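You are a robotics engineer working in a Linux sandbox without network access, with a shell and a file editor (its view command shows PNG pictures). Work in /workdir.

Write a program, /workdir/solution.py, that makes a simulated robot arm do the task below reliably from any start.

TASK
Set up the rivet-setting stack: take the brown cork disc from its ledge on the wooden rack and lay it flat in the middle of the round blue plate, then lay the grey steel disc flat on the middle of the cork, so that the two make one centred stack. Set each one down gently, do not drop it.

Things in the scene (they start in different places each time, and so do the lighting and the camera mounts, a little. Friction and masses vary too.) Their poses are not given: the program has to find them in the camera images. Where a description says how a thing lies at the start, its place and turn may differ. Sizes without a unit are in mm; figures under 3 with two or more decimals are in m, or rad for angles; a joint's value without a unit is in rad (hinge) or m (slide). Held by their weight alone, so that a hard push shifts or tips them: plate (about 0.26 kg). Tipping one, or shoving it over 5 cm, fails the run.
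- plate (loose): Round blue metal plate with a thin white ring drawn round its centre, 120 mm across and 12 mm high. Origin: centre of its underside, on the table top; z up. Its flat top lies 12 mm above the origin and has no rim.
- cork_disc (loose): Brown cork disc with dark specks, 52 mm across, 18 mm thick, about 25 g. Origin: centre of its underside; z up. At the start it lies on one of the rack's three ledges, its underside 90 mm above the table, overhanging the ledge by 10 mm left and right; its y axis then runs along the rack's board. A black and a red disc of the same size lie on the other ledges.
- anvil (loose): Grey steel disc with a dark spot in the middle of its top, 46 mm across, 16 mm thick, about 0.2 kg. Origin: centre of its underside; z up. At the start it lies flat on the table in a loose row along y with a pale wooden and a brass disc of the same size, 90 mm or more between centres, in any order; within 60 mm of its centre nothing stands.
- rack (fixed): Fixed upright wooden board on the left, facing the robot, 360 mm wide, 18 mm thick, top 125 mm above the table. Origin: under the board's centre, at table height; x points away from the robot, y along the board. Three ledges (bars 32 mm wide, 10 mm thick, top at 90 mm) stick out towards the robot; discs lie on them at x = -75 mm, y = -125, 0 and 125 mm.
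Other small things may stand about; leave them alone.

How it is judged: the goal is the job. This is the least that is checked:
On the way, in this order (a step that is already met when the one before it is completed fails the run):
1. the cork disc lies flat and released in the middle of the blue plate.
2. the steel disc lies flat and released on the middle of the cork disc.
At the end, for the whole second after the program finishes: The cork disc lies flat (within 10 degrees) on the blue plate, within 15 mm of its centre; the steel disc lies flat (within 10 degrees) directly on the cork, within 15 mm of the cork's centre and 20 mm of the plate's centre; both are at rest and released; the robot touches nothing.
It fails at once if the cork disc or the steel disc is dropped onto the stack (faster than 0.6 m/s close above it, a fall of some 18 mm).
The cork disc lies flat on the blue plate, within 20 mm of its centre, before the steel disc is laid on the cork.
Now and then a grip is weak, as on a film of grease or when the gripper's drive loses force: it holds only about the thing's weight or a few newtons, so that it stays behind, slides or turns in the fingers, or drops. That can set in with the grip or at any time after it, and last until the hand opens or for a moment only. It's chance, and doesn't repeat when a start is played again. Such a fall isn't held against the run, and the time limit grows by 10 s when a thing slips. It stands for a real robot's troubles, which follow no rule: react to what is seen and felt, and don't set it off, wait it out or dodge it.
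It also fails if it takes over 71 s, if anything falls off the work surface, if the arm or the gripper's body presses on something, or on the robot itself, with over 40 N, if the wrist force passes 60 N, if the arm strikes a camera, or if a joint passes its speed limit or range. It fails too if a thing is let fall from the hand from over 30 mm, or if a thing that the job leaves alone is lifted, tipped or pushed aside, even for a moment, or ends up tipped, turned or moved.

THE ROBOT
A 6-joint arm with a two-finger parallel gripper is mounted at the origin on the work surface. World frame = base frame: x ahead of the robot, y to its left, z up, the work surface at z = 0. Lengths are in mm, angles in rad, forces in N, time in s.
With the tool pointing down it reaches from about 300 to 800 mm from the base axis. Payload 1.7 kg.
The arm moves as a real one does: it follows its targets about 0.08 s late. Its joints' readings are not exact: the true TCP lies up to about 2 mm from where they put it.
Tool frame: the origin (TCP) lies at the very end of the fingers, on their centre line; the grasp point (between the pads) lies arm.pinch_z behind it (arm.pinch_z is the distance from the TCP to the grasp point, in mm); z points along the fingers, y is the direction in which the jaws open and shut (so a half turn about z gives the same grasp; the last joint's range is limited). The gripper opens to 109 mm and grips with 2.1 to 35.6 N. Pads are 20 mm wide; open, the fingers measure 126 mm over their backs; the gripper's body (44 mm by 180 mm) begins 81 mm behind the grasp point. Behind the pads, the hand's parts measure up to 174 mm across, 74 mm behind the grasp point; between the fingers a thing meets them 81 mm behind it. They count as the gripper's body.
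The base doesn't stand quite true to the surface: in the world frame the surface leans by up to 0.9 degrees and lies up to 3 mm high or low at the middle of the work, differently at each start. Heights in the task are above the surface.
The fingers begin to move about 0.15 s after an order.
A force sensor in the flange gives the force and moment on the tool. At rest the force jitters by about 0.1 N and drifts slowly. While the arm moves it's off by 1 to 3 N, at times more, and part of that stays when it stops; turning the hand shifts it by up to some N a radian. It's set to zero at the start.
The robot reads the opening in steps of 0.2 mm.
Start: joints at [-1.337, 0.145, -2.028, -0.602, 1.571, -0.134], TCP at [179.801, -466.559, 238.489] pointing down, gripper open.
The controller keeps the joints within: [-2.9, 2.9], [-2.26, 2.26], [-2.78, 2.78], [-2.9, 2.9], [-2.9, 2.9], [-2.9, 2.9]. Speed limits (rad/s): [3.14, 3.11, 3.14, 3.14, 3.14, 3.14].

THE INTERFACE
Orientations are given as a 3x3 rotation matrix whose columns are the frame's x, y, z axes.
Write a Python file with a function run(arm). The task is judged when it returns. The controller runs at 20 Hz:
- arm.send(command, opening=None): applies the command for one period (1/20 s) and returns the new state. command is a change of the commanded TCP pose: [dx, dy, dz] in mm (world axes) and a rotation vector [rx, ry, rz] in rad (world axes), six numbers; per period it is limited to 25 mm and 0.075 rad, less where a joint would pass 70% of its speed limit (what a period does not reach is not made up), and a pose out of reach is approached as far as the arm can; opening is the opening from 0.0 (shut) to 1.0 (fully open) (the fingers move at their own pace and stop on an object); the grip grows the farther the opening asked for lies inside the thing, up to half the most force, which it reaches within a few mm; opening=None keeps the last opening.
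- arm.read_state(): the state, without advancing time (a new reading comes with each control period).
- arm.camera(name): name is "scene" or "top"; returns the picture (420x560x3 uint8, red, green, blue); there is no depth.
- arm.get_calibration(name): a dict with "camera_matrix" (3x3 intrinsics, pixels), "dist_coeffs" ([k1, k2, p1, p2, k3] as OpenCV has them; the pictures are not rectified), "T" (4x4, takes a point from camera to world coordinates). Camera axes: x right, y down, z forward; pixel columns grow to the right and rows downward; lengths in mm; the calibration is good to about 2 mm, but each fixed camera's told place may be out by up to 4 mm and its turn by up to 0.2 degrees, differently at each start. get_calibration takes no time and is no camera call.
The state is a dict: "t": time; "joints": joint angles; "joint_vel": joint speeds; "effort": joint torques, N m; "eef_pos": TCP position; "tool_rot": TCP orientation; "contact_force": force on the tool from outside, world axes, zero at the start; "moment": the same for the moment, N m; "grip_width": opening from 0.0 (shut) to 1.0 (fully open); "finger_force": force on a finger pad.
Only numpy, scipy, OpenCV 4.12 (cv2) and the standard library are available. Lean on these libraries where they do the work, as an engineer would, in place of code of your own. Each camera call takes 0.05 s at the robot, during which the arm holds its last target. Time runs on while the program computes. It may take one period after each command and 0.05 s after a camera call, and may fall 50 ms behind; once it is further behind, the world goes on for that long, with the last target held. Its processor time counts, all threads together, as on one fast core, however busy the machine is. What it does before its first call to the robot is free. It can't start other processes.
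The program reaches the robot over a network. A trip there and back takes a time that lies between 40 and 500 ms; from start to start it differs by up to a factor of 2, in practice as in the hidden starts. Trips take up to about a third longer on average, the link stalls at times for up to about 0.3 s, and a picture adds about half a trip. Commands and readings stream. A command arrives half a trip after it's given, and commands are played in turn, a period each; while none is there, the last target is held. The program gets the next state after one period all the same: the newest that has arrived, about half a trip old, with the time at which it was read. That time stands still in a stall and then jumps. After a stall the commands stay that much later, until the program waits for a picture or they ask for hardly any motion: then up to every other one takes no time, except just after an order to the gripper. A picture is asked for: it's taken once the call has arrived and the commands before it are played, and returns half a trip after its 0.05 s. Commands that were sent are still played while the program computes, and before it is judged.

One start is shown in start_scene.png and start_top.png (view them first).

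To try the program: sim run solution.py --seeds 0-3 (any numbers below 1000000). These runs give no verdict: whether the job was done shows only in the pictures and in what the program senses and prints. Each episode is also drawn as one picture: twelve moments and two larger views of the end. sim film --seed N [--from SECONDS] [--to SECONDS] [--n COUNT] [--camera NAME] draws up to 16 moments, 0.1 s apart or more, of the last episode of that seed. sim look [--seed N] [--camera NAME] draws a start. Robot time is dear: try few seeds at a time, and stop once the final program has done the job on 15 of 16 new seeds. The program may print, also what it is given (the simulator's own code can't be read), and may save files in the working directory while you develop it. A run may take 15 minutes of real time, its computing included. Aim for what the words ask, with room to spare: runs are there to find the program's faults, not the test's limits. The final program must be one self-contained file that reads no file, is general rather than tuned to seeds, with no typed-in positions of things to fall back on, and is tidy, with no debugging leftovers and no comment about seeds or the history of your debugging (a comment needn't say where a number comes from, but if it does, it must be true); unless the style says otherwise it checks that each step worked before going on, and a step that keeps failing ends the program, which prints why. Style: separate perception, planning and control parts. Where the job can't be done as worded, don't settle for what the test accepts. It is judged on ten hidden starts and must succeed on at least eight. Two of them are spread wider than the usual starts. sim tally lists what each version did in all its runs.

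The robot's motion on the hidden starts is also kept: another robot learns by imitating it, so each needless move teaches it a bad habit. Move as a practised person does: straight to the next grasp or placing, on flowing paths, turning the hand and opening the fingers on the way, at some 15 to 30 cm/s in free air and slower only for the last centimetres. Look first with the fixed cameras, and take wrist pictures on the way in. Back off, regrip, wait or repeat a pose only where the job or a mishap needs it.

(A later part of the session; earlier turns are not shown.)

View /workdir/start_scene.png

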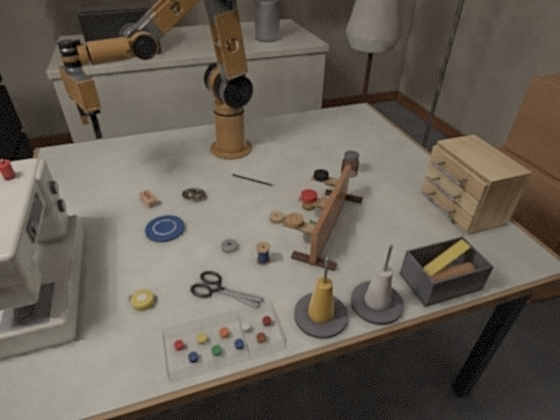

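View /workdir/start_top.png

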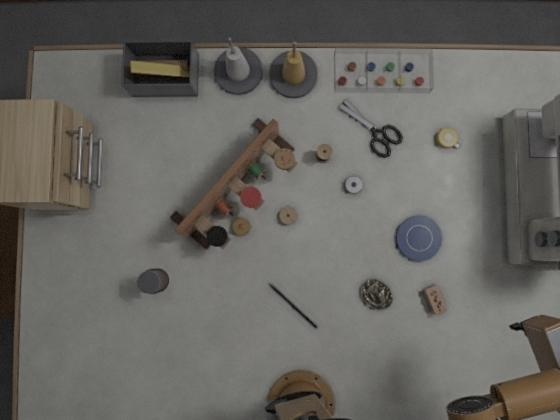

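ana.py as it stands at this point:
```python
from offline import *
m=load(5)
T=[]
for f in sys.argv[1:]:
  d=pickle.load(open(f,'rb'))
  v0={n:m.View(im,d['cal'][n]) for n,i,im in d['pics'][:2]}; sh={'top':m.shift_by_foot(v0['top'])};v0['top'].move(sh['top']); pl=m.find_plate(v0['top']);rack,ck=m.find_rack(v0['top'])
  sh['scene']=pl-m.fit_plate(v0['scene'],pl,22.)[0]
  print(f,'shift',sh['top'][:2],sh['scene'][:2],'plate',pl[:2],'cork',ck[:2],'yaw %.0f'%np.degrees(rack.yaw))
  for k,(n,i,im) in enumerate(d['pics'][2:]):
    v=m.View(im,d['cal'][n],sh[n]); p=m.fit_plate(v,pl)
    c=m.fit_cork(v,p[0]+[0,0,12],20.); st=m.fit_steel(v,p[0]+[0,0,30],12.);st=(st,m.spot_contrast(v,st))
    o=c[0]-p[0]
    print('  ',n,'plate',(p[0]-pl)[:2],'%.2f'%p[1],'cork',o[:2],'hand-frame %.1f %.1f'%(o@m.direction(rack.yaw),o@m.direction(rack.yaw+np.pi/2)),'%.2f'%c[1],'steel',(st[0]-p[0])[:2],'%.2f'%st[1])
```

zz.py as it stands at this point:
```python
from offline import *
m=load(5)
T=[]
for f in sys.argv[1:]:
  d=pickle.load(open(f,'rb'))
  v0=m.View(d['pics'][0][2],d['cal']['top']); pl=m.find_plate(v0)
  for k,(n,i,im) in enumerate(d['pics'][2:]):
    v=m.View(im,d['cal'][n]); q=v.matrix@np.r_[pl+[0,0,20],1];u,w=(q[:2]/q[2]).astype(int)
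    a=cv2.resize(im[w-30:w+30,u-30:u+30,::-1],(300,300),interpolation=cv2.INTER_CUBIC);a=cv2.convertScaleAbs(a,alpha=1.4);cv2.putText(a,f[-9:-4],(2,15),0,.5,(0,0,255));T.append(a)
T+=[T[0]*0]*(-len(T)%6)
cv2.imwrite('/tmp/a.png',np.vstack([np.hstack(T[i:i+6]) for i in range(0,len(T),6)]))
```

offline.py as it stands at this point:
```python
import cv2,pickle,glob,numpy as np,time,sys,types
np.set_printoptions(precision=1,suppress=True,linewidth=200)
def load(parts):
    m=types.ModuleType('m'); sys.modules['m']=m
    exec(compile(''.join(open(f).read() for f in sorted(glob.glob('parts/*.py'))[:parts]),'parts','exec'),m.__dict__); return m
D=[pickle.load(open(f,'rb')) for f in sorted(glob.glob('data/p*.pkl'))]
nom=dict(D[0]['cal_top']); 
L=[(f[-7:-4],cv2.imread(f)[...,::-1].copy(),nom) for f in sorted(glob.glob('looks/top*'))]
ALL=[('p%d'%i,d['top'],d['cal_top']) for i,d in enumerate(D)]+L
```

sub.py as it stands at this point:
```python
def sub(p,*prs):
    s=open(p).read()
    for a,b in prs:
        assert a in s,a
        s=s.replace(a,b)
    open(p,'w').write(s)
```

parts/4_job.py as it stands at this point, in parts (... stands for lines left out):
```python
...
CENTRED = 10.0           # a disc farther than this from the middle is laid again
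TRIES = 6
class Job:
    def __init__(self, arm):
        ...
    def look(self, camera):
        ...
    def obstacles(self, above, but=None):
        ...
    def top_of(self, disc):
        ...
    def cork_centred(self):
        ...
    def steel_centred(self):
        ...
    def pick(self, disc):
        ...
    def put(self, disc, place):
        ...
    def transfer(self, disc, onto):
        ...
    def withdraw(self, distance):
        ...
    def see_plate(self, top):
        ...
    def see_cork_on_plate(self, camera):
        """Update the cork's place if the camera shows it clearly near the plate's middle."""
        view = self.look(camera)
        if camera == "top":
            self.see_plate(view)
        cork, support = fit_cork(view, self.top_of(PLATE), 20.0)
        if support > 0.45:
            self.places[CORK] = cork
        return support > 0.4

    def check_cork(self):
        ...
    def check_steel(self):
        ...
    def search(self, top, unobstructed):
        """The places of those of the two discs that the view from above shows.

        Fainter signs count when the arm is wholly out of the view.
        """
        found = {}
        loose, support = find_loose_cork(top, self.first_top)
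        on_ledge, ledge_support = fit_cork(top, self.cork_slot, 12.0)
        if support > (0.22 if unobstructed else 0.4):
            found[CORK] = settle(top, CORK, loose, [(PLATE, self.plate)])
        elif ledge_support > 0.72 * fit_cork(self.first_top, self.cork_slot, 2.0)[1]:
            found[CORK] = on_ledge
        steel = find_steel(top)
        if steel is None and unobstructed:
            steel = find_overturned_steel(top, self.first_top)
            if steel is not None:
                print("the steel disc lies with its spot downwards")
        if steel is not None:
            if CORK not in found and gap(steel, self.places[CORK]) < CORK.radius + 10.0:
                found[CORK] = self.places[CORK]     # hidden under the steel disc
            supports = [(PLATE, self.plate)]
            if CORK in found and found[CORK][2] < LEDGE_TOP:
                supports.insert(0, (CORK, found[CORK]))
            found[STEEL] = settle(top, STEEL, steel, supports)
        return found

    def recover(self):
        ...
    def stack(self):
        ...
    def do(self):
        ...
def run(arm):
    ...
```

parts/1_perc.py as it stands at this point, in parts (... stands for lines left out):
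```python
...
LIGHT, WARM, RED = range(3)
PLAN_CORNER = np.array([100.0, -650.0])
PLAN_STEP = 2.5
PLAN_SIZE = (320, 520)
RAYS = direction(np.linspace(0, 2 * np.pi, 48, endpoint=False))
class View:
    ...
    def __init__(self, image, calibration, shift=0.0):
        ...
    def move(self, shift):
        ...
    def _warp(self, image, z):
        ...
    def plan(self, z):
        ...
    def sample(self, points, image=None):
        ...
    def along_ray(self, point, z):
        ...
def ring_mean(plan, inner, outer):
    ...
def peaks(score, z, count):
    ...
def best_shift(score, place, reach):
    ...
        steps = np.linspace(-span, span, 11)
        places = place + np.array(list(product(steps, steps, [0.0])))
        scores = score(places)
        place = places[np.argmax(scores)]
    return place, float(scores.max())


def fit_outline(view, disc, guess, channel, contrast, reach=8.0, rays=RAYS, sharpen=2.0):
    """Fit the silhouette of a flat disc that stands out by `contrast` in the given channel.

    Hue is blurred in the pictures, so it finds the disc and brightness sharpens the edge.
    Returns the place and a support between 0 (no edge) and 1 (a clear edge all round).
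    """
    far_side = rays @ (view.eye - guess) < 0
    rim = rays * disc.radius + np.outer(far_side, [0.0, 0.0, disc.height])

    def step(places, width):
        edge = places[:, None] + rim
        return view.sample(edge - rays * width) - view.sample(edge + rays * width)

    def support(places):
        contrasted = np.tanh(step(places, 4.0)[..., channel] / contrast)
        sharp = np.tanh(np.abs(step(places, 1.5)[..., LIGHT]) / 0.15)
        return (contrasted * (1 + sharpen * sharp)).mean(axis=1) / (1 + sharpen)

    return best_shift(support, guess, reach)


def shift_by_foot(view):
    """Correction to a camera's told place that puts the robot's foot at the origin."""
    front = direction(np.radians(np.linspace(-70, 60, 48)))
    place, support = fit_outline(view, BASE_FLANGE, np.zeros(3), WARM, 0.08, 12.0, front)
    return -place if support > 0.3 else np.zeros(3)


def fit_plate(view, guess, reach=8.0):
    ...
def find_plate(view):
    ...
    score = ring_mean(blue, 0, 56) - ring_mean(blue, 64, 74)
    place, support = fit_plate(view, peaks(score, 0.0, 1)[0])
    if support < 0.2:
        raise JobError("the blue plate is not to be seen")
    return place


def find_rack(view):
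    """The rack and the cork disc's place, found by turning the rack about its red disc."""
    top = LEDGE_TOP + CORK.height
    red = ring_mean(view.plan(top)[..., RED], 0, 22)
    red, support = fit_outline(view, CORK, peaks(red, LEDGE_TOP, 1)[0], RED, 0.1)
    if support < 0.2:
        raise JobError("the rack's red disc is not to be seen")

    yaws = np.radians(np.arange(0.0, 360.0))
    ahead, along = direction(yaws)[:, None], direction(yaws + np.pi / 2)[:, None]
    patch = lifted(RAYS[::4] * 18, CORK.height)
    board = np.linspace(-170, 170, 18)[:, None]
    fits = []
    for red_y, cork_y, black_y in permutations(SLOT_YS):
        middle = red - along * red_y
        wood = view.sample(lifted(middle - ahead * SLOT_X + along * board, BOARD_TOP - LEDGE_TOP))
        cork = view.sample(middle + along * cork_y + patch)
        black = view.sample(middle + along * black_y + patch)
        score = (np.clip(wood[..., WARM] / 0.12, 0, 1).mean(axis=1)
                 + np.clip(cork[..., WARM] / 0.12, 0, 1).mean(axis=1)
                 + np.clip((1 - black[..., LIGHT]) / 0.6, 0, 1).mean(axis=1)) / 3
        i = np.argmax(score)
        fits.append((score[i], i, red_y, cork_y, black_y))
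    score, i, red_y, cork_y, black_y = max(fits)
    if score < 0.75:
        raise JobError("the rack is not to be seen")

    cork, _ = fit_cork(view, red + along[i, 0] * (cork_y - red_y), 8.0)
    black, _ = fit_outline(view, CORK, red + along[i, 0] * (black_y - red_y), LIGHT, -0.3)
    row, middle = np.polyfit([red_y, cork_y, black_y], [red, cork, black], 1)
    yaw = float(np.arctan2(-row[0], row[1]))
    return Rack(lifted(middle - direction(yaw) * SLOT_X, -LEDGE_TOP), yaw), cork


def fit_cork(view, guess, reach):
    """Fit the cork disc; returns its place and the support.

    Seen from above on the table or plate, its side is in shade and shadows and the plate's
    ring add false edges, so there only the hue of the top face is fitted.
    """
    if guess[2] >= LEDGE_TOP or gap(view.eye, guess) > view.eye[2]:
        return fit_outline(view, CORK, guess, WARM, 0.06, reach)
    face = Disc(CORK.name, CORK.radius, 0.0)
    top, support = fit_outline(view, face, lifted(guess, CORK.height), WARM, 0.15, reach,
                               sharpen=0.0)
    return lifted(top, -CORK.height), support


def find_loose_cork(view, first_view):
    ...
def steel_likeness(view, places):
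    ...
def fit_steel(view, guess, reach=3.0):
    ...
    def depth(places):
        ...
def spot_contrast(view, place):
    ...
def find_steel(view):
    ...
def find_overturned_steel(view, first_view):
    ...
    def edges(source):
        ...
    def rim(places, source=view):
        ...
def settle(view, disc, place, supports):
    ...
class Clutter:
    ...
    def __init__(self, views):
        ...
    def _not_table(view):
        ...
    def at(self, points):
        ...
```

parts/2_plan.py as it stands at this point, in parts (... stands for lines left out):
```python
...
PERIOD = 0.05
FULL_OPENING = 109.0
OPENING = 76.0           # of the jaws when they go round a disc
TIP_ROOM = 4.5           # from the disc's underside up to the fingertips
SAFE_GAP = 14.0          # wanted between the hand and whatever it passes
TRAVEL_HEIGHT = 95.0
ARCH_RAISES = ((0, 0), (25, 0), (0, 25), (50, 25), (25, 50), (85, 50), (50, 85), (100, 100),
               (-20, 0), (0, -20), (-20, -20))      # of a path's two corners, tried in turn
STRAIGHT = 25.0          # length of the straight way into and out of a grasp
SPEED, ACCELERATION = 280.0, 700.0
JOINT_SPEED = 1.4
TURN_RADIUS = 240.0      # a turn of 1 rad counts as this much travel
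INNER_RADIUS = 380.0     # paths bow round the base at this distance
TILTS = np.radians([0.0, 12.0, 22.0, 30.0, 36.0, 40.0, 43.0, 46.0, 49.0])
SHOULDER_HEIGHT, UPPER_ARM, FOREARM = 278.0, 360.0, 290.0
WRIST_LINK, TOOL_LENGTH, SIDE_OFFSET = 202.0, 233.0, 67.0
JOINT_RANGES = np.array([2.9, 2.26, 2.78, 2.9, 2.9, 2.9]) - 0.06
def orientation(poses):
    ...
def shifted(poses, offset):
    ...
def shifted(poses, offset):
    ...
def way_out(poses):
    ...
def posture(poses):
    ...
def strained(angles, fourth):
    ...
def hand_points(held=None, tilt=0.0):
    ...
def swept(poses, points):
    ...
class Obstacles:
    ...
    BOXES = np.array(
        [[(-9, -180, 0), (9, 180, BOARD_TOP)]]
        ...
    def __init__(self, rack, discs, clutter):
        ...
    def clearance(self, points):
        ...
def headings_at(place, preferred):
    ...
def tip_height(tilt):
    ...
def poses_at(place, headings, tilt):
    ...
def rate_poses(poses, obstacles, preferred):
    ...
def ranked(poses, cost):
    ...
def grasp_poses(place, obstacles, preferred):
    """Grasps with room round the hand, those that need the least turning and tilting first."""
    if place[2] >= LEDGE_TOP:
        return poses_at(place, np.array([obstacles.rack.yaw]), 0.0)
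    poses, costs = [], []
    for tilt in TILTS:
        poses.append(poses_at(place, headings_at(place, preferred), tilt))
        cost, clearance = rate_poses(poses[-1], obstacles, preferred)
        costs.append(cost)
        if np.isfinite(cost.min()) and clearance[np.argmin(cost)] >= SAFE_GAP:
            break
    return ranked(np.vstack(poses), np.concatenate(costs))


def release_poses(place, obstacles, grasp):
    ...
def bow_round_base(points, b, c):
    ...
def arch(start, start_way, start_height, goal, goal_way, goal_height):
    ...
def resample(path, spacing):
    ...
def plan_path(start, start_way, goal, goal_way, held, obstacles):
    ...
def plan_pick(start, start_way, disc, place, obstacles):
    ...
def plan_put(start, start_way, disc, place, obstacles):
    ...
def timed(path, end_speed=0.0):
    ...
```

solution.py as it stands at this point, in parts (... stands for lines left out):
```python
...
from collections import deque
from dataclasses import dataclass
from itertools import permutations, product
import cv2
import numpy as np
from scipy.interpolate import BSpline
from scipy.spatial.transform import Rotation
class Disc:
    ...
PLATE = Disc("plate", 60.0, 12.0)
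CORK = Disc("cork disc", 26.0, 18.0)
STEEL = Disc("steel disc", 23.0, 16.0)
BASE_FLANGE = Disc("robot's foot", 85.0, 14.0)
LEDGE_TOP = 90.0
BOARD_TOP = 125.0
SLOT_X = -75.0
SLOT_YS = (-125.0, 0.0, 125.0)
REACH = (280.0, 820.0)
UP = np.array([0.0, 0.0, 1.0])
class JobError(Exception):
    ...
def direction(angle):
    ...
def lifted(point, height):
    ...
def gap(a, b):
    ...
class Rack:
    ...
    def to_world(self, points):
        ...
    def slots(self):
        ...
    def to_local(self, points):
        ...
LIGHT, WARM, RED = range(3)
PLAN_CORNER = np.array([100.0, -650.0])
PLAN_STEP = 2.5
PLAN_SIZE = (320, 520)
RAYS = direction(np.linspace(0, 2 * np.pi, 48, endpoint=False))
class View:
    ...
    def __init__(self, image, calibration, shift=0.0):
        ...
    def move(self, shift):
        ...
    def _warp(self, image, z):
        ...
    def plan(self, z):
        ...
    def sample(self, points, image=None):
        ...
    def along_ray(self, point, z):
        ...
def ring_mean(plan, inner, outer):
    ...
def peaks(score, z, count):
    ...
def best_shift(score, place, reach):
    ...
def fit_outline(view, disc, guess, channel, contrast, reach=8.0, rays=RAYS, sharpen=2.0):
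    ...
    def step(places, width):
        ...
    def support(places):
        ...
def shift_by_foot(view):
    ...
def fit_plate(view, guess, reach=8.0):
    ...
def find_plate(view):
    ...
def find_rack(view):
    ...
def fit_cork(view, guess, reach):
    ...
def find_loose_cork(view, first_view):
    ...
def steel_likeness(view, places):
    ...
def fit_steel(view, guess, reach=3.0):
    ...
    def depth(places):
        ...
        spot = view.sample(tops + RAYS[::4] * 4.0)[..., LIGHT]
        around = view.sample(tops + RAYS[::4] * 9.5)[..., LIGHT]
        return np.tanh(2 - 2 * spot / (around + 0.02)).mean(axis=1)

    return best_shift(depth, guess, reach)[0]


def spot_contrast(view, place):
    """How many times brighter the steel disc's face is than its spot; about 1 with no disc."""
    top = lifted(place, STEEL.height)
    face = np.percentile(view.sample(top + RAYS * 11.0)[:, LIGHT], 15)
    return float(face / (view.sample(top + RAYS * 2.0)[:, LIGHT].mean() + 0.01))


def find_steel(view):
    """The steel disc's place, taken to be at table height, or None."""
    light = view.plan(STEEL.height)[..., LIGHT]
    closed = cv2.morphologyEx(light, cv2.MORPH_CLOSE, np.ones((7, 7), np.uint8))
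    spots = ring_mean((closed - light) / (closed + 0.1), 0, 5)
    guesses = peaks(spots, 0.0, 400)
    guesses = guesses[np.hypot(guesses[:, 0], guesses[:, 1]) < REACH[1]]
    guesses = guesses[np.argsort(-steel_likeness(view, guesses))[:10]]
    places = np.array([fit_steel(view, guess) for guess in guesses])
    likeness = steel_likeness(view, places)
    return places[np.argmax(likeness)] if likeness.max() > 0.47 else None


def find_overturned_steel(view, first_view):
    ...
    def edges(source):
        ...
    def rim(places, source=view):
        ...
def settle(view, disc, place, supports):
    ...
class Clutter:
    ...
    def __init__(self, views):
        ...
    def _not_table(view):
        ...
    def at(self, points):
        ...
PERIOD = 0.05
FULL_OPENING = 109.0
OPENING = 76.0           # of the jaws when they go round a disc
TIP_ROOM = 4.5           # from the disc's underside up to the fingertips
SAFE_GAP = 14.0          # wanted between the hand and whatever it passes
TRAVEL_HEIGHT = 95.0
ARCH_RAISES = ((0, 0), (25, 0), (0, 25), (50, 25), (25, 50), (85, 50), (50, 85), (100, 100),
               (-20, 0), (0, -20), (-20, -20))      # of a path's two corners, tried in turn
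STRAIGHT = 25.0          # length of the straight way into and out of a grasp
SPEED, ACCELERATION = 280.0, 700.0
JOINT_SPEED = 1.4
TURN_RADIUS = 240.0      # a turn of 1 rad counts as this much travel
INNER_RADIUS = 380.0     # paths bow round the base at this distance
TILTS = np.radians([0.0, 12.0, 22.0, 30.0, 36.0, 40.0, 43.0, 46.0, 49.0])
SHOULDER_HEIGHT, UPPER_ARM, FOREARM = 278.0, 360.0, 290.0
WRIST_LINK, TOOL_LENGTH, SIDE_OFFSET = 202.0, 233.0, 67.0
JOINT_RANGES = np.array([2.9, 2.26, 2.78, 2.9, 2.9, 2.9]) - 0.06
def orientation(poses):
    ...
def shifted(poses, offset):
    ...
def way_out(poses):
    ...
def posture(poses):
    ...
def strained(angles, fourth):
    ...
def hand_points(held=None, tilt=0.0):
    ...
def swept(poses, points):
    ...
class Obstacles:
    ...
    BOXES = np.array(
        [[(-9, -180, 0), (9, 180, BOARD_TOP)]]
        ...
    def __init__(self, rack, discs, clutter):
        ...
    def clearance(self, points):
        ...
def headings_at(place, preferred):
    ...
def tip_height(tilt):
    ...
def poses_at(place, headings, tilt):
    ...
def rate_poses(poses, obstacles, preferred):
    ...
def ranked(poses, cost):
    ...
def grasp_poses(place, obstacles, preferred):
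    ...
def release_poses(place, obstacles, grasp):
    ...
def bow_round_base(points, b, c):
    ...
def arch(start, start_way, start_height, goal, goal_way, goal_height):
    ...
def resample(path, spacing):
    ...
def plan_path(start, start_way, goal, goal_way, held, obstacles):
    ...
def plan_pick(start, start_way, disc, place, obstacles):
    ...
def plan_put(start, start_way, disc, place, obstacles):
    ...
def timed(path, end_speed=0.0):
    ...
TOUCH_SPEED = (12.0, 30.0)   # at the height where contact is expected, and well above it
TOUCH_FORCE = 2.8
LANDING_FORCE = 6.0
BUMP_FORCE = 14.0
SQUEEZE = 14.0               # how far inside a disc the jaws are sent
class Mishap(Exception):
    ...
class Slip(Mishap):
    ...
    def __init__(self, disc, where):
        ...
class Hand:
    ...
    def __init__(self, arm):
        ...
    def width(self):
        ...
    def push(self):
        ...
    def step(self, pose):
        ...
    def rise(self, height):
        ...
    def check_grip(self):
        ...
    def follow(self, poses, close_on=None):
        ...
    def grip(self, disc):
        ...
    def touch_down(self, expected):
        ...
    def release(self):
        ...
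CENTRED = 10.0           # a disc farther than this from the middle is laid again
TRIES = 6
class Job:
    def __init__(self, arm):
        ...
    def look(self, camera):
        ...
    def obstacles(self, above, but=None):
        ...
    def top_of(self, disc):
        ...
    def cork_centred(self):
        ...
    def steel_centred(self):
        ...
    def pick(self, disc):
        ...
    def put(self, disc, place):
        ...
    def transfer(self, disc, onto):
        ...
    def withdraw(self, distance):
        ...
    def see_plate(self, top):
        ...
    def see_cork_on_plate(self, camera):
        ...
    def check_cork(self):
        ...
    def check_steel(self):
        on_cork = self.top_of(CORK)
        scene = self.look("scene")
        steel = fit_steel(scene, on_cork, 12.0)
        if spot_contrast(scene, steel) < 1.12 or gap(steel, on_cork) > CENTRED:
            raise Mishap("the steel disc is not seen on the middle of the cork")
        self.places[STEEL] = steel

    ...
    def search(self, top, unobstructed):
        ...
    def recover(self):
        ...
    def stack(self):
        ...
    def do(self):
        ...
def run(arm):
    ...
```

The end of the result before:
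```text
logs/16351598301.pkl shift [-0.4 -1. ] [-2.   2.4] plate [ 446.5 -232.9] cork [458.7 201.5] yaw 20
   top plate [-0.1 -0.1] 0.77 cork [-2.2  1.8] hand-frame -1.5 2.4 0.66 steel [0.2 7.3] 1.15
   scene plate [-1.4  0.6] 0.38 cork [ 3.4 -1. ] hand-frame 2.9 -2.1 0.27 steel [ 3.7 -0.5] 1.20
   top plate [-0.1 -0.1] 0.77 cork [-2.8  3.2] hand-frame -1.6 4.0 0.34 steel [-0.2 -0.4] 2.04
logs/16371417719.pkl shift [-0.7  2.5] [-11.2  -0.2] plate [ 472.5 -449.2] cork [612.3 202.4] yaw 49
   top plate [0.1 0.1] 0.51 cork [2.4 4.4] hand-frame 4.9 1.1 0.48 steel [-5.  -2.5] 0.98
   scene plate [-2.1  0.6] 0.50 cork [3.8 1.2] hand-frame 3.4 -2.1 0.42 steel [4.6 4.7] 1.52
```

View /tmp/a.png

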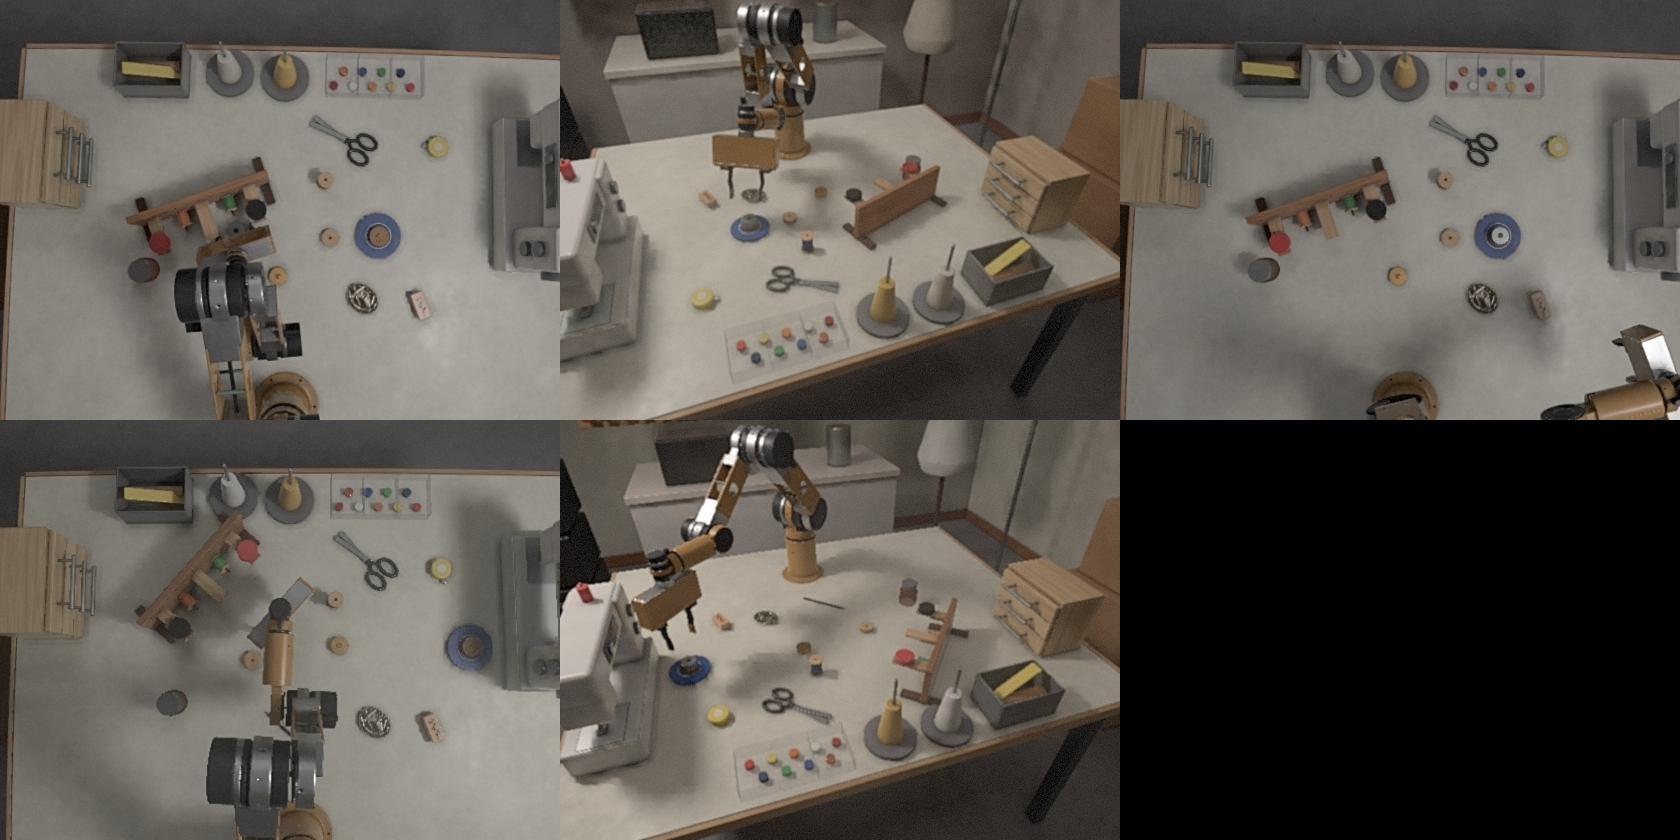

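```bash
cd /workdir; sed -i 's/spot_contrast(scene, steel) < 1.25/spot_contrast(scene, steel) < 1.12/; s/support > 0.45/support > 0.4/' parts/4_job.py; cat parts/*.py > solution.py; awk 'length>100' solution.py; sed -n 1,330p solution.py | grep -n -i -E 'seed|debug|todo'; sim run solution.py --seeds 5000-5007
```

```text
seed 5000: ran (18.22 s, 0.09 s of it while the program computed)
  peaks (forces smoothed over 0.04 s; joint_speed as a share of its limit): {'wrist_N': 9.94, 'joint_speed': 0.26}
  printed:
    stack done: cork 3.7 mm off the plate's centre, steel 2.6 mm off the cork's
seed 5001: ran (22.19 s, 0.16 s of it while the program computed)
  peaks (forces smoothed over 0.04 s; joint_speed as a share of its limit): {'wrist_N': 15.2, 'joint_speed': 0.29}
  printed:
    the steel disc is not seen on the middle of the cork; trying again
    stack done: cork 9.0 mm off the plate's centre, steel 2.0 mm off the cork's
seed 5002: ran (16.77 s, 0.09 s of it while the program computed)
  peaks (forces smoothed over 0.04 s; joint_speed as a share of its limit): {'wrist_N': 10.98, 'joint_speed': 0.26}
  printed:
    stack done: cork 4.3 mm off the plate's centre, steel 2.0 mm off the cork's
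seed 5003: ran (17.34 s, 0.09 s of it while the program computed)
  peaks (forces smoothed over 0.04 s; joint_speed as a share of its limit): {'wrist_N': 18.99, 'joint_speed': 0.32}
  printed:
    stack done: cork 6.4 mm off the plate's centre, steel 1.3 mm off the cork's
seed 5004: ran (19.24 s, 0.09 s of it while the program computed)
  peaks (forces smoothed over 0.04 s; joint_speed as a share of its limit): {'wrist_N': 11.34, 'joint_speed': 0.3}
  printed:
    the steel disc slipped out of the fingers; taking it again
    stack done: cork 7.2 mm off the plate's centre, steel 3.8 mm off the cork's
seed 5005: ran (18.42 s, 0.09 s of it while the program computed)
  peaks (forces smoothed over 0.04 s; joint_speed as a share of its limit): {'wrist_N': 18.48, 'joint_speed': 0.33}
  printed:
    stack done: cork 7.2 mm off the plate's centre, steel 1.7 mm off the cork's
seed 5006: ran (16.26 s, 0.08 s of it while the program computed)
  peaks (forces smoothed over 0.04 s; joint_speed as a share of its limit): {'wrist_N': 16.0, 'joint_speed': 0.27}
  printed:
    stack done: cork 2.0 mm off the plate's centre, steel 2.0 mm off the cork's
seed 5007: ran (20.02 s, 0.08 s of it while the program computed)
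  peaks (forces smoothed over 0.04 s; joint_speed as a share of its limit): {'wrist_N': 10.48, 'joint_speed': 0.28}
  printed:
    the steel disc slipped out of the fingers; taking it again
    stack done: cork 2.2 mm off the plate's centre, steel 1.7 mm off the cork's
seed 5000 drawn, picture: /workdir/pics/film_41_5000.png
seed 5001 drawn, picture: /workdir/pics/film_41_5001.png
seed 5002 drawn, picture: /workdir/pics/film_41_5002.png
seed 5003 drawn, picture: /workdir/pics/film_41_5003.png
seed 5004 drawn, picture: /workdir/pics/film_41_5004.png
seed 5005 drawn, picture: /workdir/pics/film_41_5005.png
seed 5006 drawn, picture: /workdir/pics/film_41_5006.png
seed 5007 drawn, picture: /workdir/pics/film_41_5007.png
8 run
```

```bash
cd /workdir; mv logs/* old/; (cat parts/*.py wrap.py; echo "INJECT={}") > dev.py; sim run dev.py --seeds 5001 | grep -E 'stack|steel|pkl'; sim run dev.py --seeds 5004-5005 | grep -E 'stack|steel|pkl'; python3 ana.py logs/*; python3 zz.py logs/*
cat > t19.py <<'E'
from offline import *
m=load(5)
T=[]
for f in sorted(glob.glob('logs/*.pkl')):
  d=pickle.load(open(f,'rb'));cal=d['cal']['top'];im=d['pics'][0][2];v=m.View(im,cal);sh=m.shift_by_foot(v);v.move(sh)
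  u=cv2.undistort(im,v.intrinsics,cal['dist_coeffs'])[...,::-1].copy();r,c=m.find_rack(v);print(r.to_local(c))
  g=np.stack([*np.meshgrid(np.arange(-100,100,.5),np.arange(-100,100,.5)),np.zeros((400,400))],-1)
  a=cv2.convertScaleAbs(v.sample(g,u),alpha=1.5);cv2.circle(a,(200,200),170,(0,255,0));b=cv2.convertScaleAbs(v.sample(g*.5+c+[0,0,18],u),alpha=1.5);cv2.circle(b,(200,200),104,(0,255,0));T.append(np.vstack([a,b]))
cv2.imwrite('/tmp/b.png',np.hstack(T))
E
python3 t19.py
```

View /tmp/a.png

View /tmp/b.png

```text
    the steel disc is not seen on the middle of the cork; trying again
    stack done: cork 9.0 mm off the plate's centre, steel 2.0 mm off the cork's
    /workdir/logs/16473766389.pkl
    stack done: cork 6.8 mm off the plate's centre, steel 3.1 mm off the cork's
    /workdir/logs/16486126253.pkl
    stack done: cork 7.2 mm off the plate's centre, steel 2.4 mm off the cork's
    /workdir/logs/16487686777.pkl
logs/16473766389.pkl shift [-1.1 -0.2] [-7.9  5.7] plate [ 360.2 -331.3] cork [597.1 243.1] yaw 40
   top plate [0. 0.] 0.60 cork [4.4 7. ] hand-frame 7.9 2.5 0.63 steel [ 6.1 12.2] 1.17
   scene plate [-2.3 -0.1] 0.41 cork [8.6 0.2] hand-frame 6.7 -5.4 0.34 steel [8.3 8.9] 1.11
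   top plate [-0.2 -0.2] 0.59 cork [4.4 8. ] hand-frame 8.5 3.3 0.27 steel [6.8 6.6] 2.02
logs/16486126253.pkl shift [-1.3  0.7] [-6.4  0.4] plate [ 550.7 -161.5] cork [499.3 174.1] yaw 52
   top plate [0.3 0. ] 0.65 cork [0.4 6.8] hand-frame 5.6 3.9 0.58 steel [-1.2 11.6] 1.09
   scene plate [-1.3  0.6] 0.39 cork [4.4 4.4] hand-frame 6.2 -0.8 0.41 steel [4.6 6. ] 1.70
logs/16487686777.pkl shift [1.4 2.2] [7.9 5.9] plate [ 516.1 -169. ] cork [523.3 345.5] yaw 39
   top plate [-0.1  0.2] 0.83 cork [5.4 4.8] hand-frame 7.2 0.3 0.71 steel [5.3 9.7] 1.17
   scene plate [-1.4 -0.1] 0.62 cork [12.  -8.6] hand-frame 3.9 -14.2 0.43 steel [8.6 3.8] 1.57
[-78.3  -0.6  90. ]
[-76.3  -0.   90. ]
[-76.9 127.5  90. ]
```

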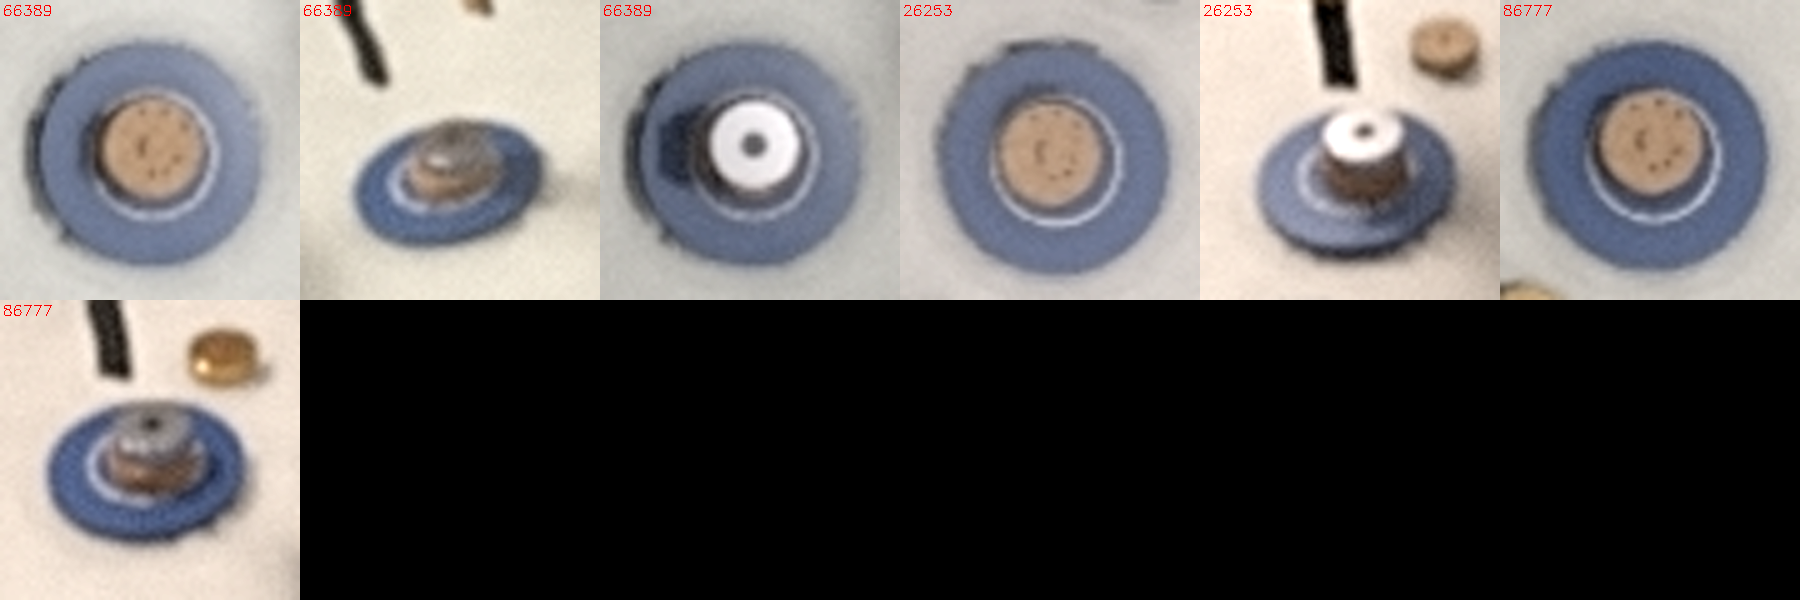

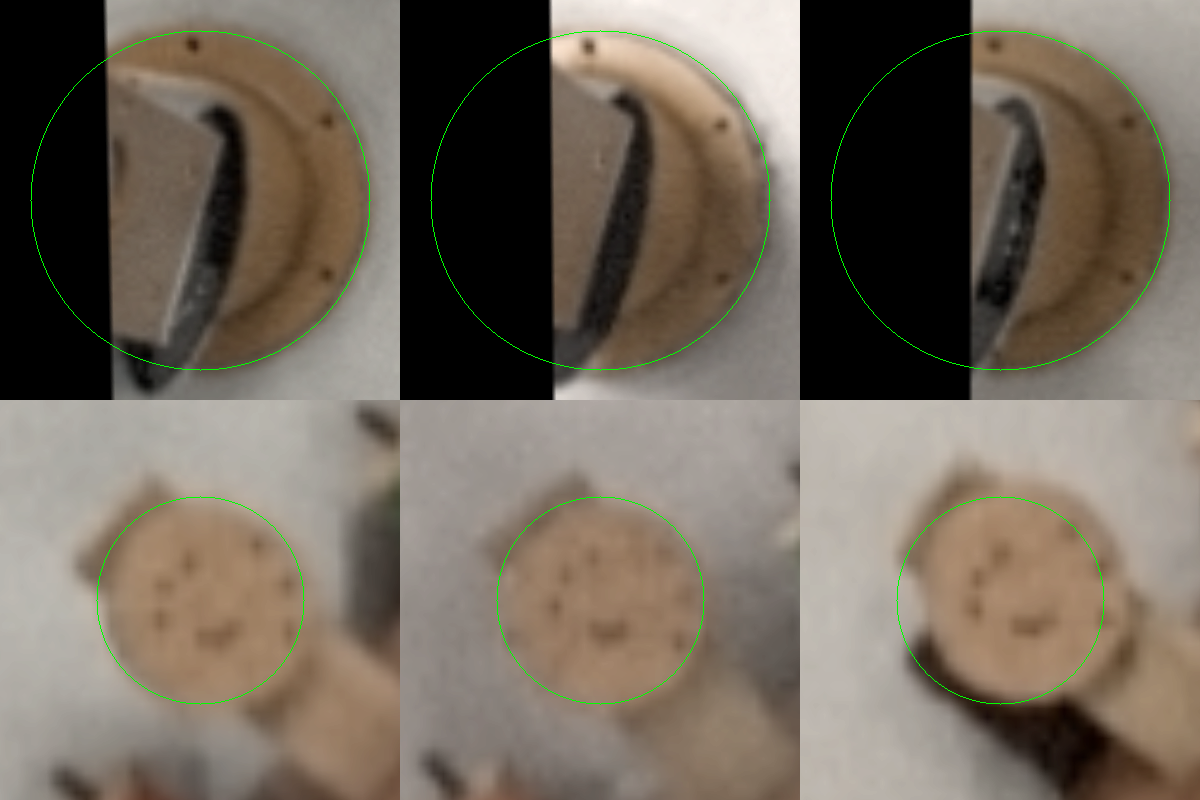

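```bash
cd /workdir; cat > t20.py <<'E'
from offline import *
m=load(5);from itertools import product
def board(v,rack):
    ys=np.linspace(-170,170,35)
    def sc(P):
        E=np.stack([9+P[:,:1]+P[:,1:2]*ys/170,ys+0*P[:,:1],125+0*ys+0*P[:,:1]],-1);E=rack.to_world(E.reshape(-1,3)).reshape(E.shape);n=m.direction(rack.yaw)
        st=lambda w:v.sample(E-n*w)-v.sample(E+n*w)
        return (np.tanh(st(4.)[...,1]/.08)*(1+2*np.tanh(np.abs(st(1.5)[...,0])/.15))).mean(1)/3
    return m.best_shift(sc,np.zeros(3),8.)
R=[]
for f in sorted(glob.glob('logs/*.pkl')+glob.glob('old/*.pkl')):
  d=pickle.load(open(f,'rb'));cal=d['cal']['top']
  if len(d['pics'])<3 or d['pics'][2][0]!='top':continue
  v=m.View(d['pics'][0][2],cal);sh=m.shift_by_foot(v);v.move(sh);rack,c=m.find_rack(v);pl=m.find_plate(v)
  O=np.array([o for _,o,_ in d['log']]);P=d['s0']['eef_pos']+np.cumsum([c[:3] for c,_,_ in d['log']],0)
  cl=np.nonzero((O[1:]<.5)&(O[:-1]>.5))[0]+3;op=np.nonzero((O[1:]>.5)&(O[:-1]<.5))[0]
  if m.gap(P[op[0]],pl)>10: continue
  g=P[cl[0]+1];hd=lambda i:np.arctan2(d['log'][i][2]['tool_rot'][1,0],d['log'][i][2]['tool_rot'][0,0])
  w=m.View(d['pics'][2][2],cal,sh);o=m.fit_cork(w,pl+[0,0,12],20.)[0]-P[op[0]]
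  true=g+m.direction(hd(cl[0]+6))*(o@m.direction(hd(op[0])));tx=rack.to_local(true)[0]
  S=rack.slots();k=np.argmin([m.gap(s,c) for s in S]);oth=[i for i in range(3) if i!=k]
  red=max(oth,key=lambda i:v.sample(S[i][None]+[0,0,18.])[0,2]);bl=[i for i in oth if i!=red][0]
  r=rack.to_local(m.fit_outline(v,m.CORK,S[red],2,.1)[0]);b=rack.to_local(m.fit_outline(v,m.CORK,S[bl],0,-.3)[0]);yk=m.SLOT_YS[k]
  B,s=board(v,rack);sl=B[1]/170
  A=r[0]+(b[0]-r[0])*(yk-r[1])/(b[1]-r[1])
  R.append(np.r_[np.array([rack.to_local(c)[0],A,r[0]+sl*(yk-r[1]),b[0]+sl*(yk-b[1]),-75+B[0]+sl*yk])-tx,o@m.direction(hd(op[0])+np.pi/2),rack.to_local(c)[1]-(r[1]+yk-m.SLOT_YS[red]),abs(r[1]-b[1])%125,s*10]);print(f,k,R[-1])
R=np.array(R);print(R.mean(0),R.std(0))
E
python3 t20.py
```

```text
logs/16473766389.pkl 1 [-7.9 -3.  -3.7 -2.3 -2.   2.5 -0.1  1.2  3.4]
logs/16486126253.pkl 1 [ -5.6  -3.8  -4.5  -3.1  -2.9   3.9   0.2 124.4   3.9]
logs/16487686777.pkl 2 [-7.1  4.2  0.4 -3.3 -2.1 -1.2  3.6  0.3  4.6]
old/14665601721.pkl 0 [ -0.8   0.4  -0.2  -0.8  -1.3  -1.7  -0.4 123.7   7.6]
old/14668237174.pkl 2 [  0.7   0.2   0.8   0.5   0.3  -0.6   2.5 124.3   6.8]
old/15088600981.pkl 1 [ 0.9  3.1  3.   3.1  2.8 -0.4  0.   2.1  6.6]
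old/15107561088.pkl 0 [0.1 1.  1.2 1.4 0.3 1.8 0.2 1.3 6.7]
old/15126076258.pkl 0 [  0.3   3.9   2.6   1.2   1.2  -1.2  -0.9 124.1   5.7]
old/15130124799.pkl 1 [-2.7 -1.   0.3 -2.2 -1.3  2.7  1.1  1.2  7.3]
old/15372106354.pkl 2 [ -0.1   6.2   3.2   0.1   0.9  -2.1   1.5 124.5   4.5]
old/15372566162.pkl 0 [ -6.2  -2.3  -2.   -2.1  -2.6   0.8   0.5 125.    5.6]
old/15372862462.pkl 1 [-3.5 -1.6 -0.7 -2.5 -1.2  3.7  0.   0.1  3.7]
old/15374170393.pkl 2 [ -2.3  -1.5  -0.   -0.7  -0.6   0.4   0.1 124.1   7.3]
old/15388411632.pkl 0 [ -3.1  -6.2   0.8  -2.7  -2.5   3.4   0.5 123.9   3.3]
old/15391066992.pkl 1 [  0.2   0.4   1.2  -0.3  -0.2   2.1  -0.2 124.5   6.4]
old/15391470192.pkl 0 [-0.2  4.6  2.9  1.1  1.   0.4 -0.2  1.1  6.9]
old/15394158991.pkl 2 [-3.  -0.9  1.7  0.4  0.6  4.5  3.1  1.4  6.4]
old/15741331027.pkl 2 [  3.    2.4   3.1   2.8   2.5   0.2   2.5 124.3   6.8]
old/15762052623.pkl 0 [  0.3   3.9   2.6   1.2   1.2  -1.2  -0.9 124.1   5.7]
old/15797384646.pkl 0 [-3.7 -2.5 -2.1 -1.7 -1.6  0.4 -0.4  2.3  7. ]
old/16184977191.pkl 0 [ -0.9   0.3  -0.3  -0.9  -1.4  -0.8  -0.4 123.7   7.6]
old/16351598301.pkl 1 [ 2.   0.2  1.3 -0.8 -2.8  2.1 -0.7  1.8  3.7]
old/16371417719.pkl 1 [ -4.9  -3.6  -3.8  -3.4  -3.3   1.1   0.2 124.5   4. ]
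[-1.9  0.2  0.3 -0.7 -0.7  0.9  0.5 70.8  5.7] [ 2.9  3.1  2.2  1.9  1.7  1.9  1.3 61.   1.5]
```

```bash
cd /workdir; python3 - <<'E'
from sub import sub
s=open('parts/1_perc.py').read()
a=s.index('def fit_outline');b=s.index('def shift_by_foot')
sub('parts/1_perc.py',(s[a:b],'''def edge_support(view, edges, outwards, channel, contrast, sharpen=2.0):
    """From 0 to 1: how clearly each set of points lies on an edge with the given contrast.

    Hue is blurred in the pictures, so it finds the thing and brightness sharpens the edge.
    """
    def step(width):
        return view.sample(edges - outwards * width) - view.sample(edges + outwards * width)

    contrasted = np.tanh(step(4.0)[..., channel] / contrast)
    sharp = np.tanh(np.abs(step(1.5)[..., LIGHT]) / 0.15)
    return (contrasted * (1 + sharpen * sharp)).mean(axis=-1) / (1 + sharpen)


def fit_outline(view, disc, guess, channel, contrast, reach=8.0, rays=RAYS, sharpen=2.0):
    """Fit the silhouette of a disc that lies flat; returns its place and the edge's support."""
    far_side = rays @ (view.eye - guess) < 0
    rim = rays * disc.radius + np.outer(far_side, UP * disc.height)

    def support(places):
        return edge_support(view, places[:, None] + rim, rays, channel, contrast, sharpen)

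    return best_shift(support, guess, reach)


'''),
('''    return Rack(lifted(middle - direction(yaw) * SLOT_X, -LEDGE_TOP), yaw), cork
''','''    rough = Rack(lifted(middle - direction(yaw) * SLOT_X, -LEDGE_TOP), yaw)

    # Cork is the colour of its ledge, so its place is taken from the rack's cleaner edges.
    by_board = fit_board(view, rough)
    by_discs = (red + black - by_board.to_world([2 * SLOT_X, red_y + black_y, 2 * LEDGE_TOP])) / 2
    by_discs = by_board.to_local(by_discs + by_board.origin / 2)
    rack = Rack(by_board.to_world(by_discs * [0.5, 1.0, 0.0]), by_board.yaw)
    return rack, rack.to_world([SLOT_X, cork_y, LEDGE_TOP])
'''),
('''def find_rack(''','''def fit_board(view, rack):
    """Shift and turn the rack so that its board's far top edge lies on the one in the picture."""
    half_length = 170.0
    along = np.linspace(-half_length, half_length, 35)
    edge = rack.to_world([(9.0, y, BOARD_TOP) for y in along])
    ahead = direction(rack.yaw)

    def support(moves):
        offsets = moves[:, :1] + moves[:, 1:2] * along / half_length
        return edge_support(view, edge + offsets[..., None] * ahead, ahead, WARM, 0.08)

    (shift, skew, _), _ = best_shift(support, np.zeros(3), 8.0)
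    return Rack(rack.origin + ahead * shift, rack.yaw - skew / half_length)


def find_rack('''))
sub('parts/1_perc.py',('''    by_discs = (red + black - by_board.to_world([2 * SLOT_X, red_y + black_y, 2 * LEDGE_TOP])) / 2
    by_discs = by_board.to_local(by_discs + by_board.origin / 2)
    rack = Rack(by_board.to_world(by_discs * [0.5, 1.0, 0.0]), by_board.yaw)
''','''    miss = by_board.to_local((red + black) / 2) - [SLOT_X, (red_y + black_y) / 2, LEDGE_TOP]
    rack = Rack(by_board.to_world(miss * [0.5, 1.0, 0.0]), by_board.yaw)
'''))
sub('parts/4_job.py',('''        on_ledge, ledge_support = fit_cork(top, self.cork_slot, 12.0)
''','''        on_ledge, ledge_support = fit_cork(top, self.cork_slot, 12.0)
        at_first, first_support = fit_cork(self.first_top, self.cork_slot, 12.0)
'''),('''0.72 * fit_cork(self.first_top, self.cork_slot, 2.0)[1]:
            found[CORK] = on_ledge''','''0.72 * first_support:
            found[CORK] = self.cork_slot + (on_ledge - at_first) * [1.0, 1.0, 0.0]'''))
sub('parts/2_plan.py',("    if place[2] >= LEDGE_TOP:","    if place[2] > LEDGE_TOP - 1.0:"))
sub('parts/1_perc.py',("if guess[2] >= LEDGE_TOP or","if guess[2] > LEDGE_TOP - 1.0 or"))
sub('parts/4_job.py',("found[CORK][2] < LEDGE_TOP:","found[CORK][2] < LEDGE_TOP - 1.0:"))
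E
python3 t20.py | tail -1; python3 t17.py | tail -1; python3 - <<'E'
from offline import *
m=load(5);E=[]
for im in [a[1] for a in ALL[8:]]+[cv2.imread(f)[...,::-1].copy() for f in glob.glob('looks2/*')]:
    v=m.View(im,nom);r,c=m.find_rack(v);S=r.slots();k=max(range(3),key=lambda i:v.sample(S[i][None]+[0,0,18.])[0,2])
    E.append(np.r_[(r.to_local(m.fit_outline(v,m.CORK,S[k],2,.1)[0])-r.to_local(S[k]))[:2],(r.to_local(m.fit_cork(v,c,8.)[0])-r.to_local(c))[:2]])
E=np.array(E);print(E.mean(0),E.std(0),E.min(0),E.max(0))
E
```

View /tmp/a.png

```text
[-0.5  0.1  0.2 -0.6 -0.6  0.9  0.1 65.4  5.7] [ 1.8  3.1  2.3  1.8  1.7  1.9  0.6 61.4  1.5]
[   0.57    0.45 -464.52  474.26  407.75] [   0.96    0.85 -106.78  742.71  626.84]
[ 0.5  0.1 -2.  -0.1] [1.3 1.2 2.4 2.8] [-3.  -3.4 -7.4 -6.6] [5.5 4.7 6.9 7.3]
```

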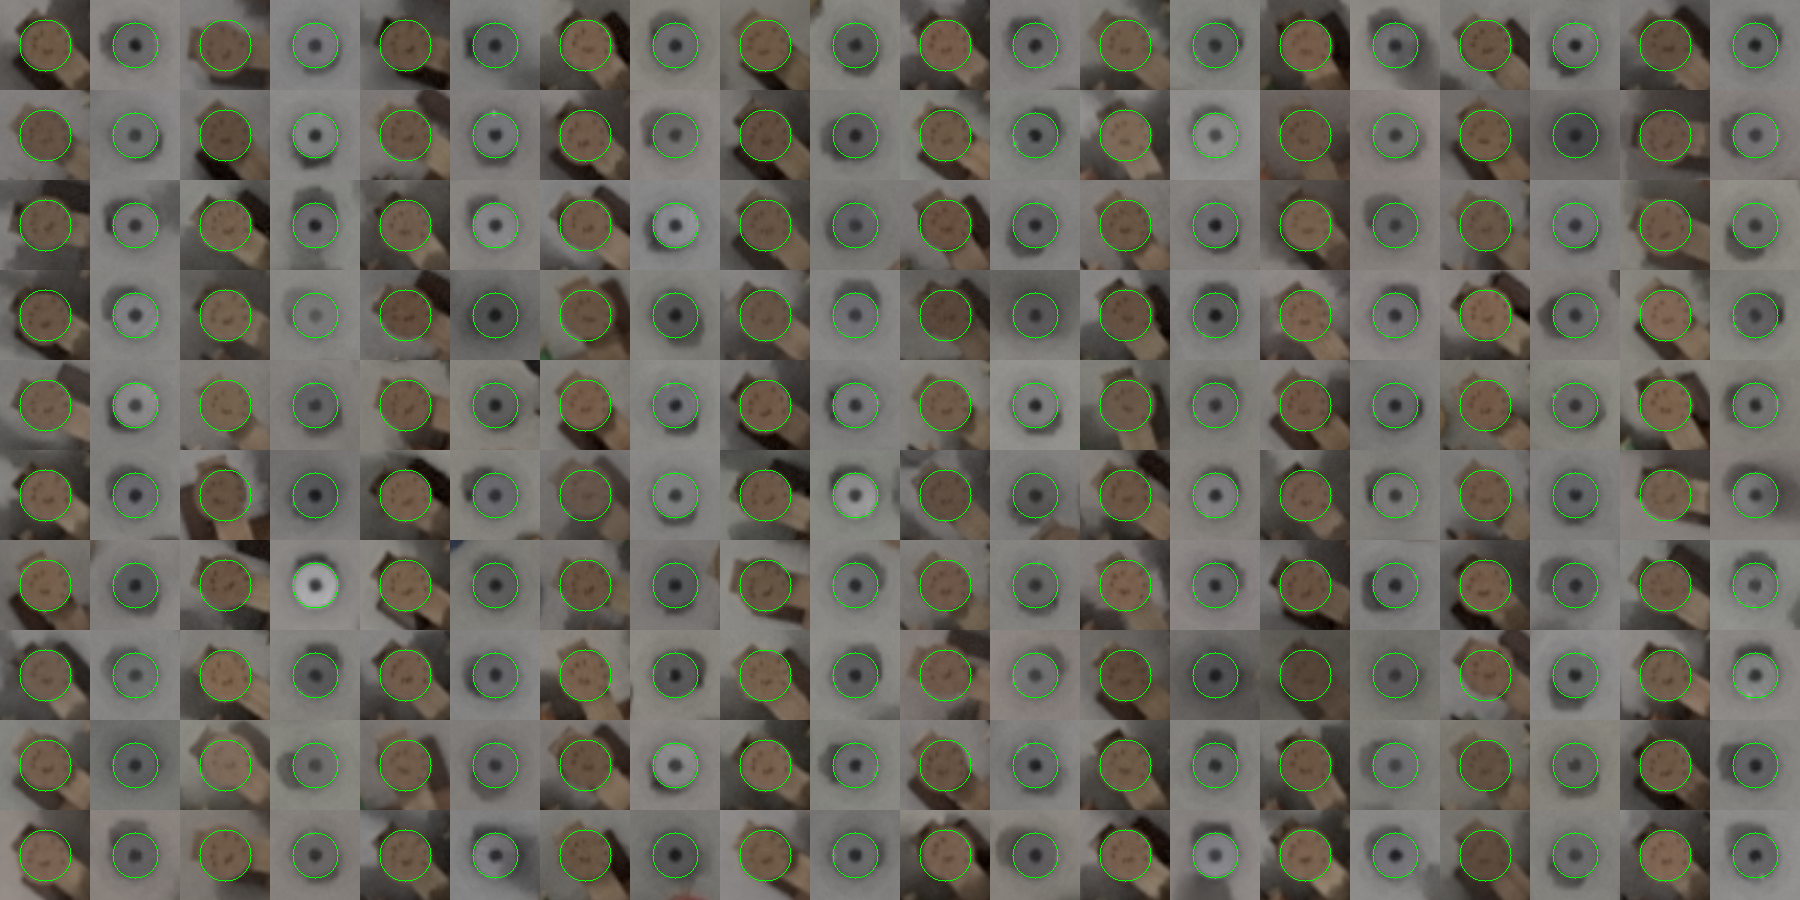

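```bash
cd /workdir; python3 - <<'E'
from sub import sub
s=open('parts/1_perc.py').read()
a=s.index('def spot_contrast');b=s.index('def find_steel')
sub('parts/1_perc.py',(s[a:b],'''def shows_steel(view, place):
    """Whether a slanting view, where glare and shade vary, shows a grey face round a dark spot."""
    top = lifted(place, STEEL.height)
    face, spot = view.sample(top + RAYS * 11.0), view.sample(top + RAYS * 2.0)
    grey = -0.07 < np.median(face[:, WARM]) < 0.04
    return grey and np.percentile(face[:, LIGHT], 25) > 1.1 * spot[:, LIGHT].mean()


'''))
sub('parts/4_job.py',("if spot_contrast(scene, steel) < 1.12 or gap","if not shows_steel(scene, steel) or gap"))
from offline import *
m=load(5);out=[]
for f in sorted(glob.glob('logs/*.pkl')+glob.glob('old/*.pkl')):
  d=pickle.load(open(f,'rb'));v0=m.View(d['pics'][0][2],d['cal']['top']); pl=m.find_plate(v0);s0=m.View(d['pics'][1][2],d['cal']['scene']);ps=m.fit_plate(s0,pl,22.)[0]
  r=''
  for v in [s0]+[m.View(im,d['cal'][n]) for n,i,im in d['pics'][2:] if n=='scene']:
    p=m.fit_steel(v,ps+[0,0,30],12.);r+=' %d/%.0f'%(m.shows_steel(v,p),m.gap(p,ps))
  out.append(f[-9:-4]+r)
print(' | '.join(out))
E
cat parts/*.py > solution.py; awk 'length>100' solution.py; sim run solution.py --seeds 6000-6007 | grep -v drawn
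```

```text
66389 0/11 1/11 | 26253 0/14 1/7 | 86777 0/10 1/8 | 01721 0/11 1/15 1/3 | 37174 0/11 1/14 1/5 | 00981 0/11 1/5 | 61088 0/12 1/0 | 76258 0/10 1/5 | 24799 0/15 1/4 | 75488 0/14 1/4 | 79178 0/15 1/10 | 50622 0/12 1/7 | 06354 0/17 1/4 | 66162 0/11 1/7 | 62462 0/9 1/5 | 70393 0/4 1/1 | 11632 0/17 1/6 | 66992 0/10 1/1 | 70192 0/14 1/2 | 58991 0/9 1/4 | 31027 0/11 1/7 | 52623 0/10 1/5 | 14619 0/11 | 84646 0/9 1/4 | 77191 0/11 1/18 | 61646 0/4 | 98301 0/4 1/3 | 17719 0/13 1/6
seed 6000: ran (16.98 s, 0.09 s of it while the program computed)
  peaks (forces smoothed over 0.04 s; joint_speed as a share of its limit): {'wrist_N': 13.96, 'joint_speed': 0.28}
  printed:
    stack done: cork 1.5 mm off the plate's centre, steel 3.1 mm off the cork's
seed 6001: ran (15.98 s, 0.09 s of it while the program computed)
  peaks (forces smoothed over 0.04 s; joint_speed as a share of its limit): {'wrist_N': 18.66, 'joint_speed': 0.28}
  printed:
    stack done: cork 2.8 mm off the plate's centre, steel 2.2 mm off the cork's
seed 6002: ran (18.12 s, 0.09 s of it while the program computed)
  peaks (forces smoothed over 0.04 s; joint_speed as a share of its limit): {'wrist_N': 16.36, 'joint_speed': 0.29}
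  printed:
    stack done: cork 3.0 mm off the plate's centre, steel 1.7 mm off the cork's
seed 6003: ran (17.73 s, 0.09 s of it while the program computed)
  peaks (forces smoothed over 0.04 s; joint_speed as a share of its limit): {'wrist_N': 20.5, 'joint_speed': 0.26}
  printed:
    stack done: cork 0.8 mm off the plate's centre, steel 6.7 mm off the cork's
seed 6004: ran (25.59 s, 0.14 s of it while the program computed)
  peaks (forces smoothed over 0.04 s; joint_speed as a share of its limit): {'wrist_N': 9.05, 'joint_speed': 0.43}
  printed:
    the cork disc slipped out of the fingers; taking it again
    the cork disc slipped out of the fingers; trying again
    stack done: cork 6.6 mm off the plate's centre, steel 0.8 mm off the cork's
seed 6005: ran (21.99 s, 0.08 s of it while the program computed)
  peaks (forces smoothed over 0.04 s; joint_speed as a share of its limit): {'wrist_N': 8.16, 'joint_speed': 0.28}
  printed:
    stack done: cork 5.8 mm off the plate's centre, steel 2.2 mm off the cork's
seed 6006: ran (17.1 s, 0.09 s of it while the program computed)
  peaks (forces smoothed over 0.04 s; joint_speed as a share of its limit): {'wrist_N': 11.72, 'joint_speed': 0.25}
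  printed:
    stack done: cork 1.2 mm off the plate's centre, steel 2.2 mm off the cork's
seed 6007: ran (17.98 s, 0.09 s of it while the program computed)
  peaks (forces smoothed over 0.04 s; joint_speed as a share of its limit): {'wrist_N': 9.56, 'joint_speed': 0.3}
  printed:
    stack done: cork 1.6 mm off the plate's centre, steel 0.6 mm off the cork's
8 run
```

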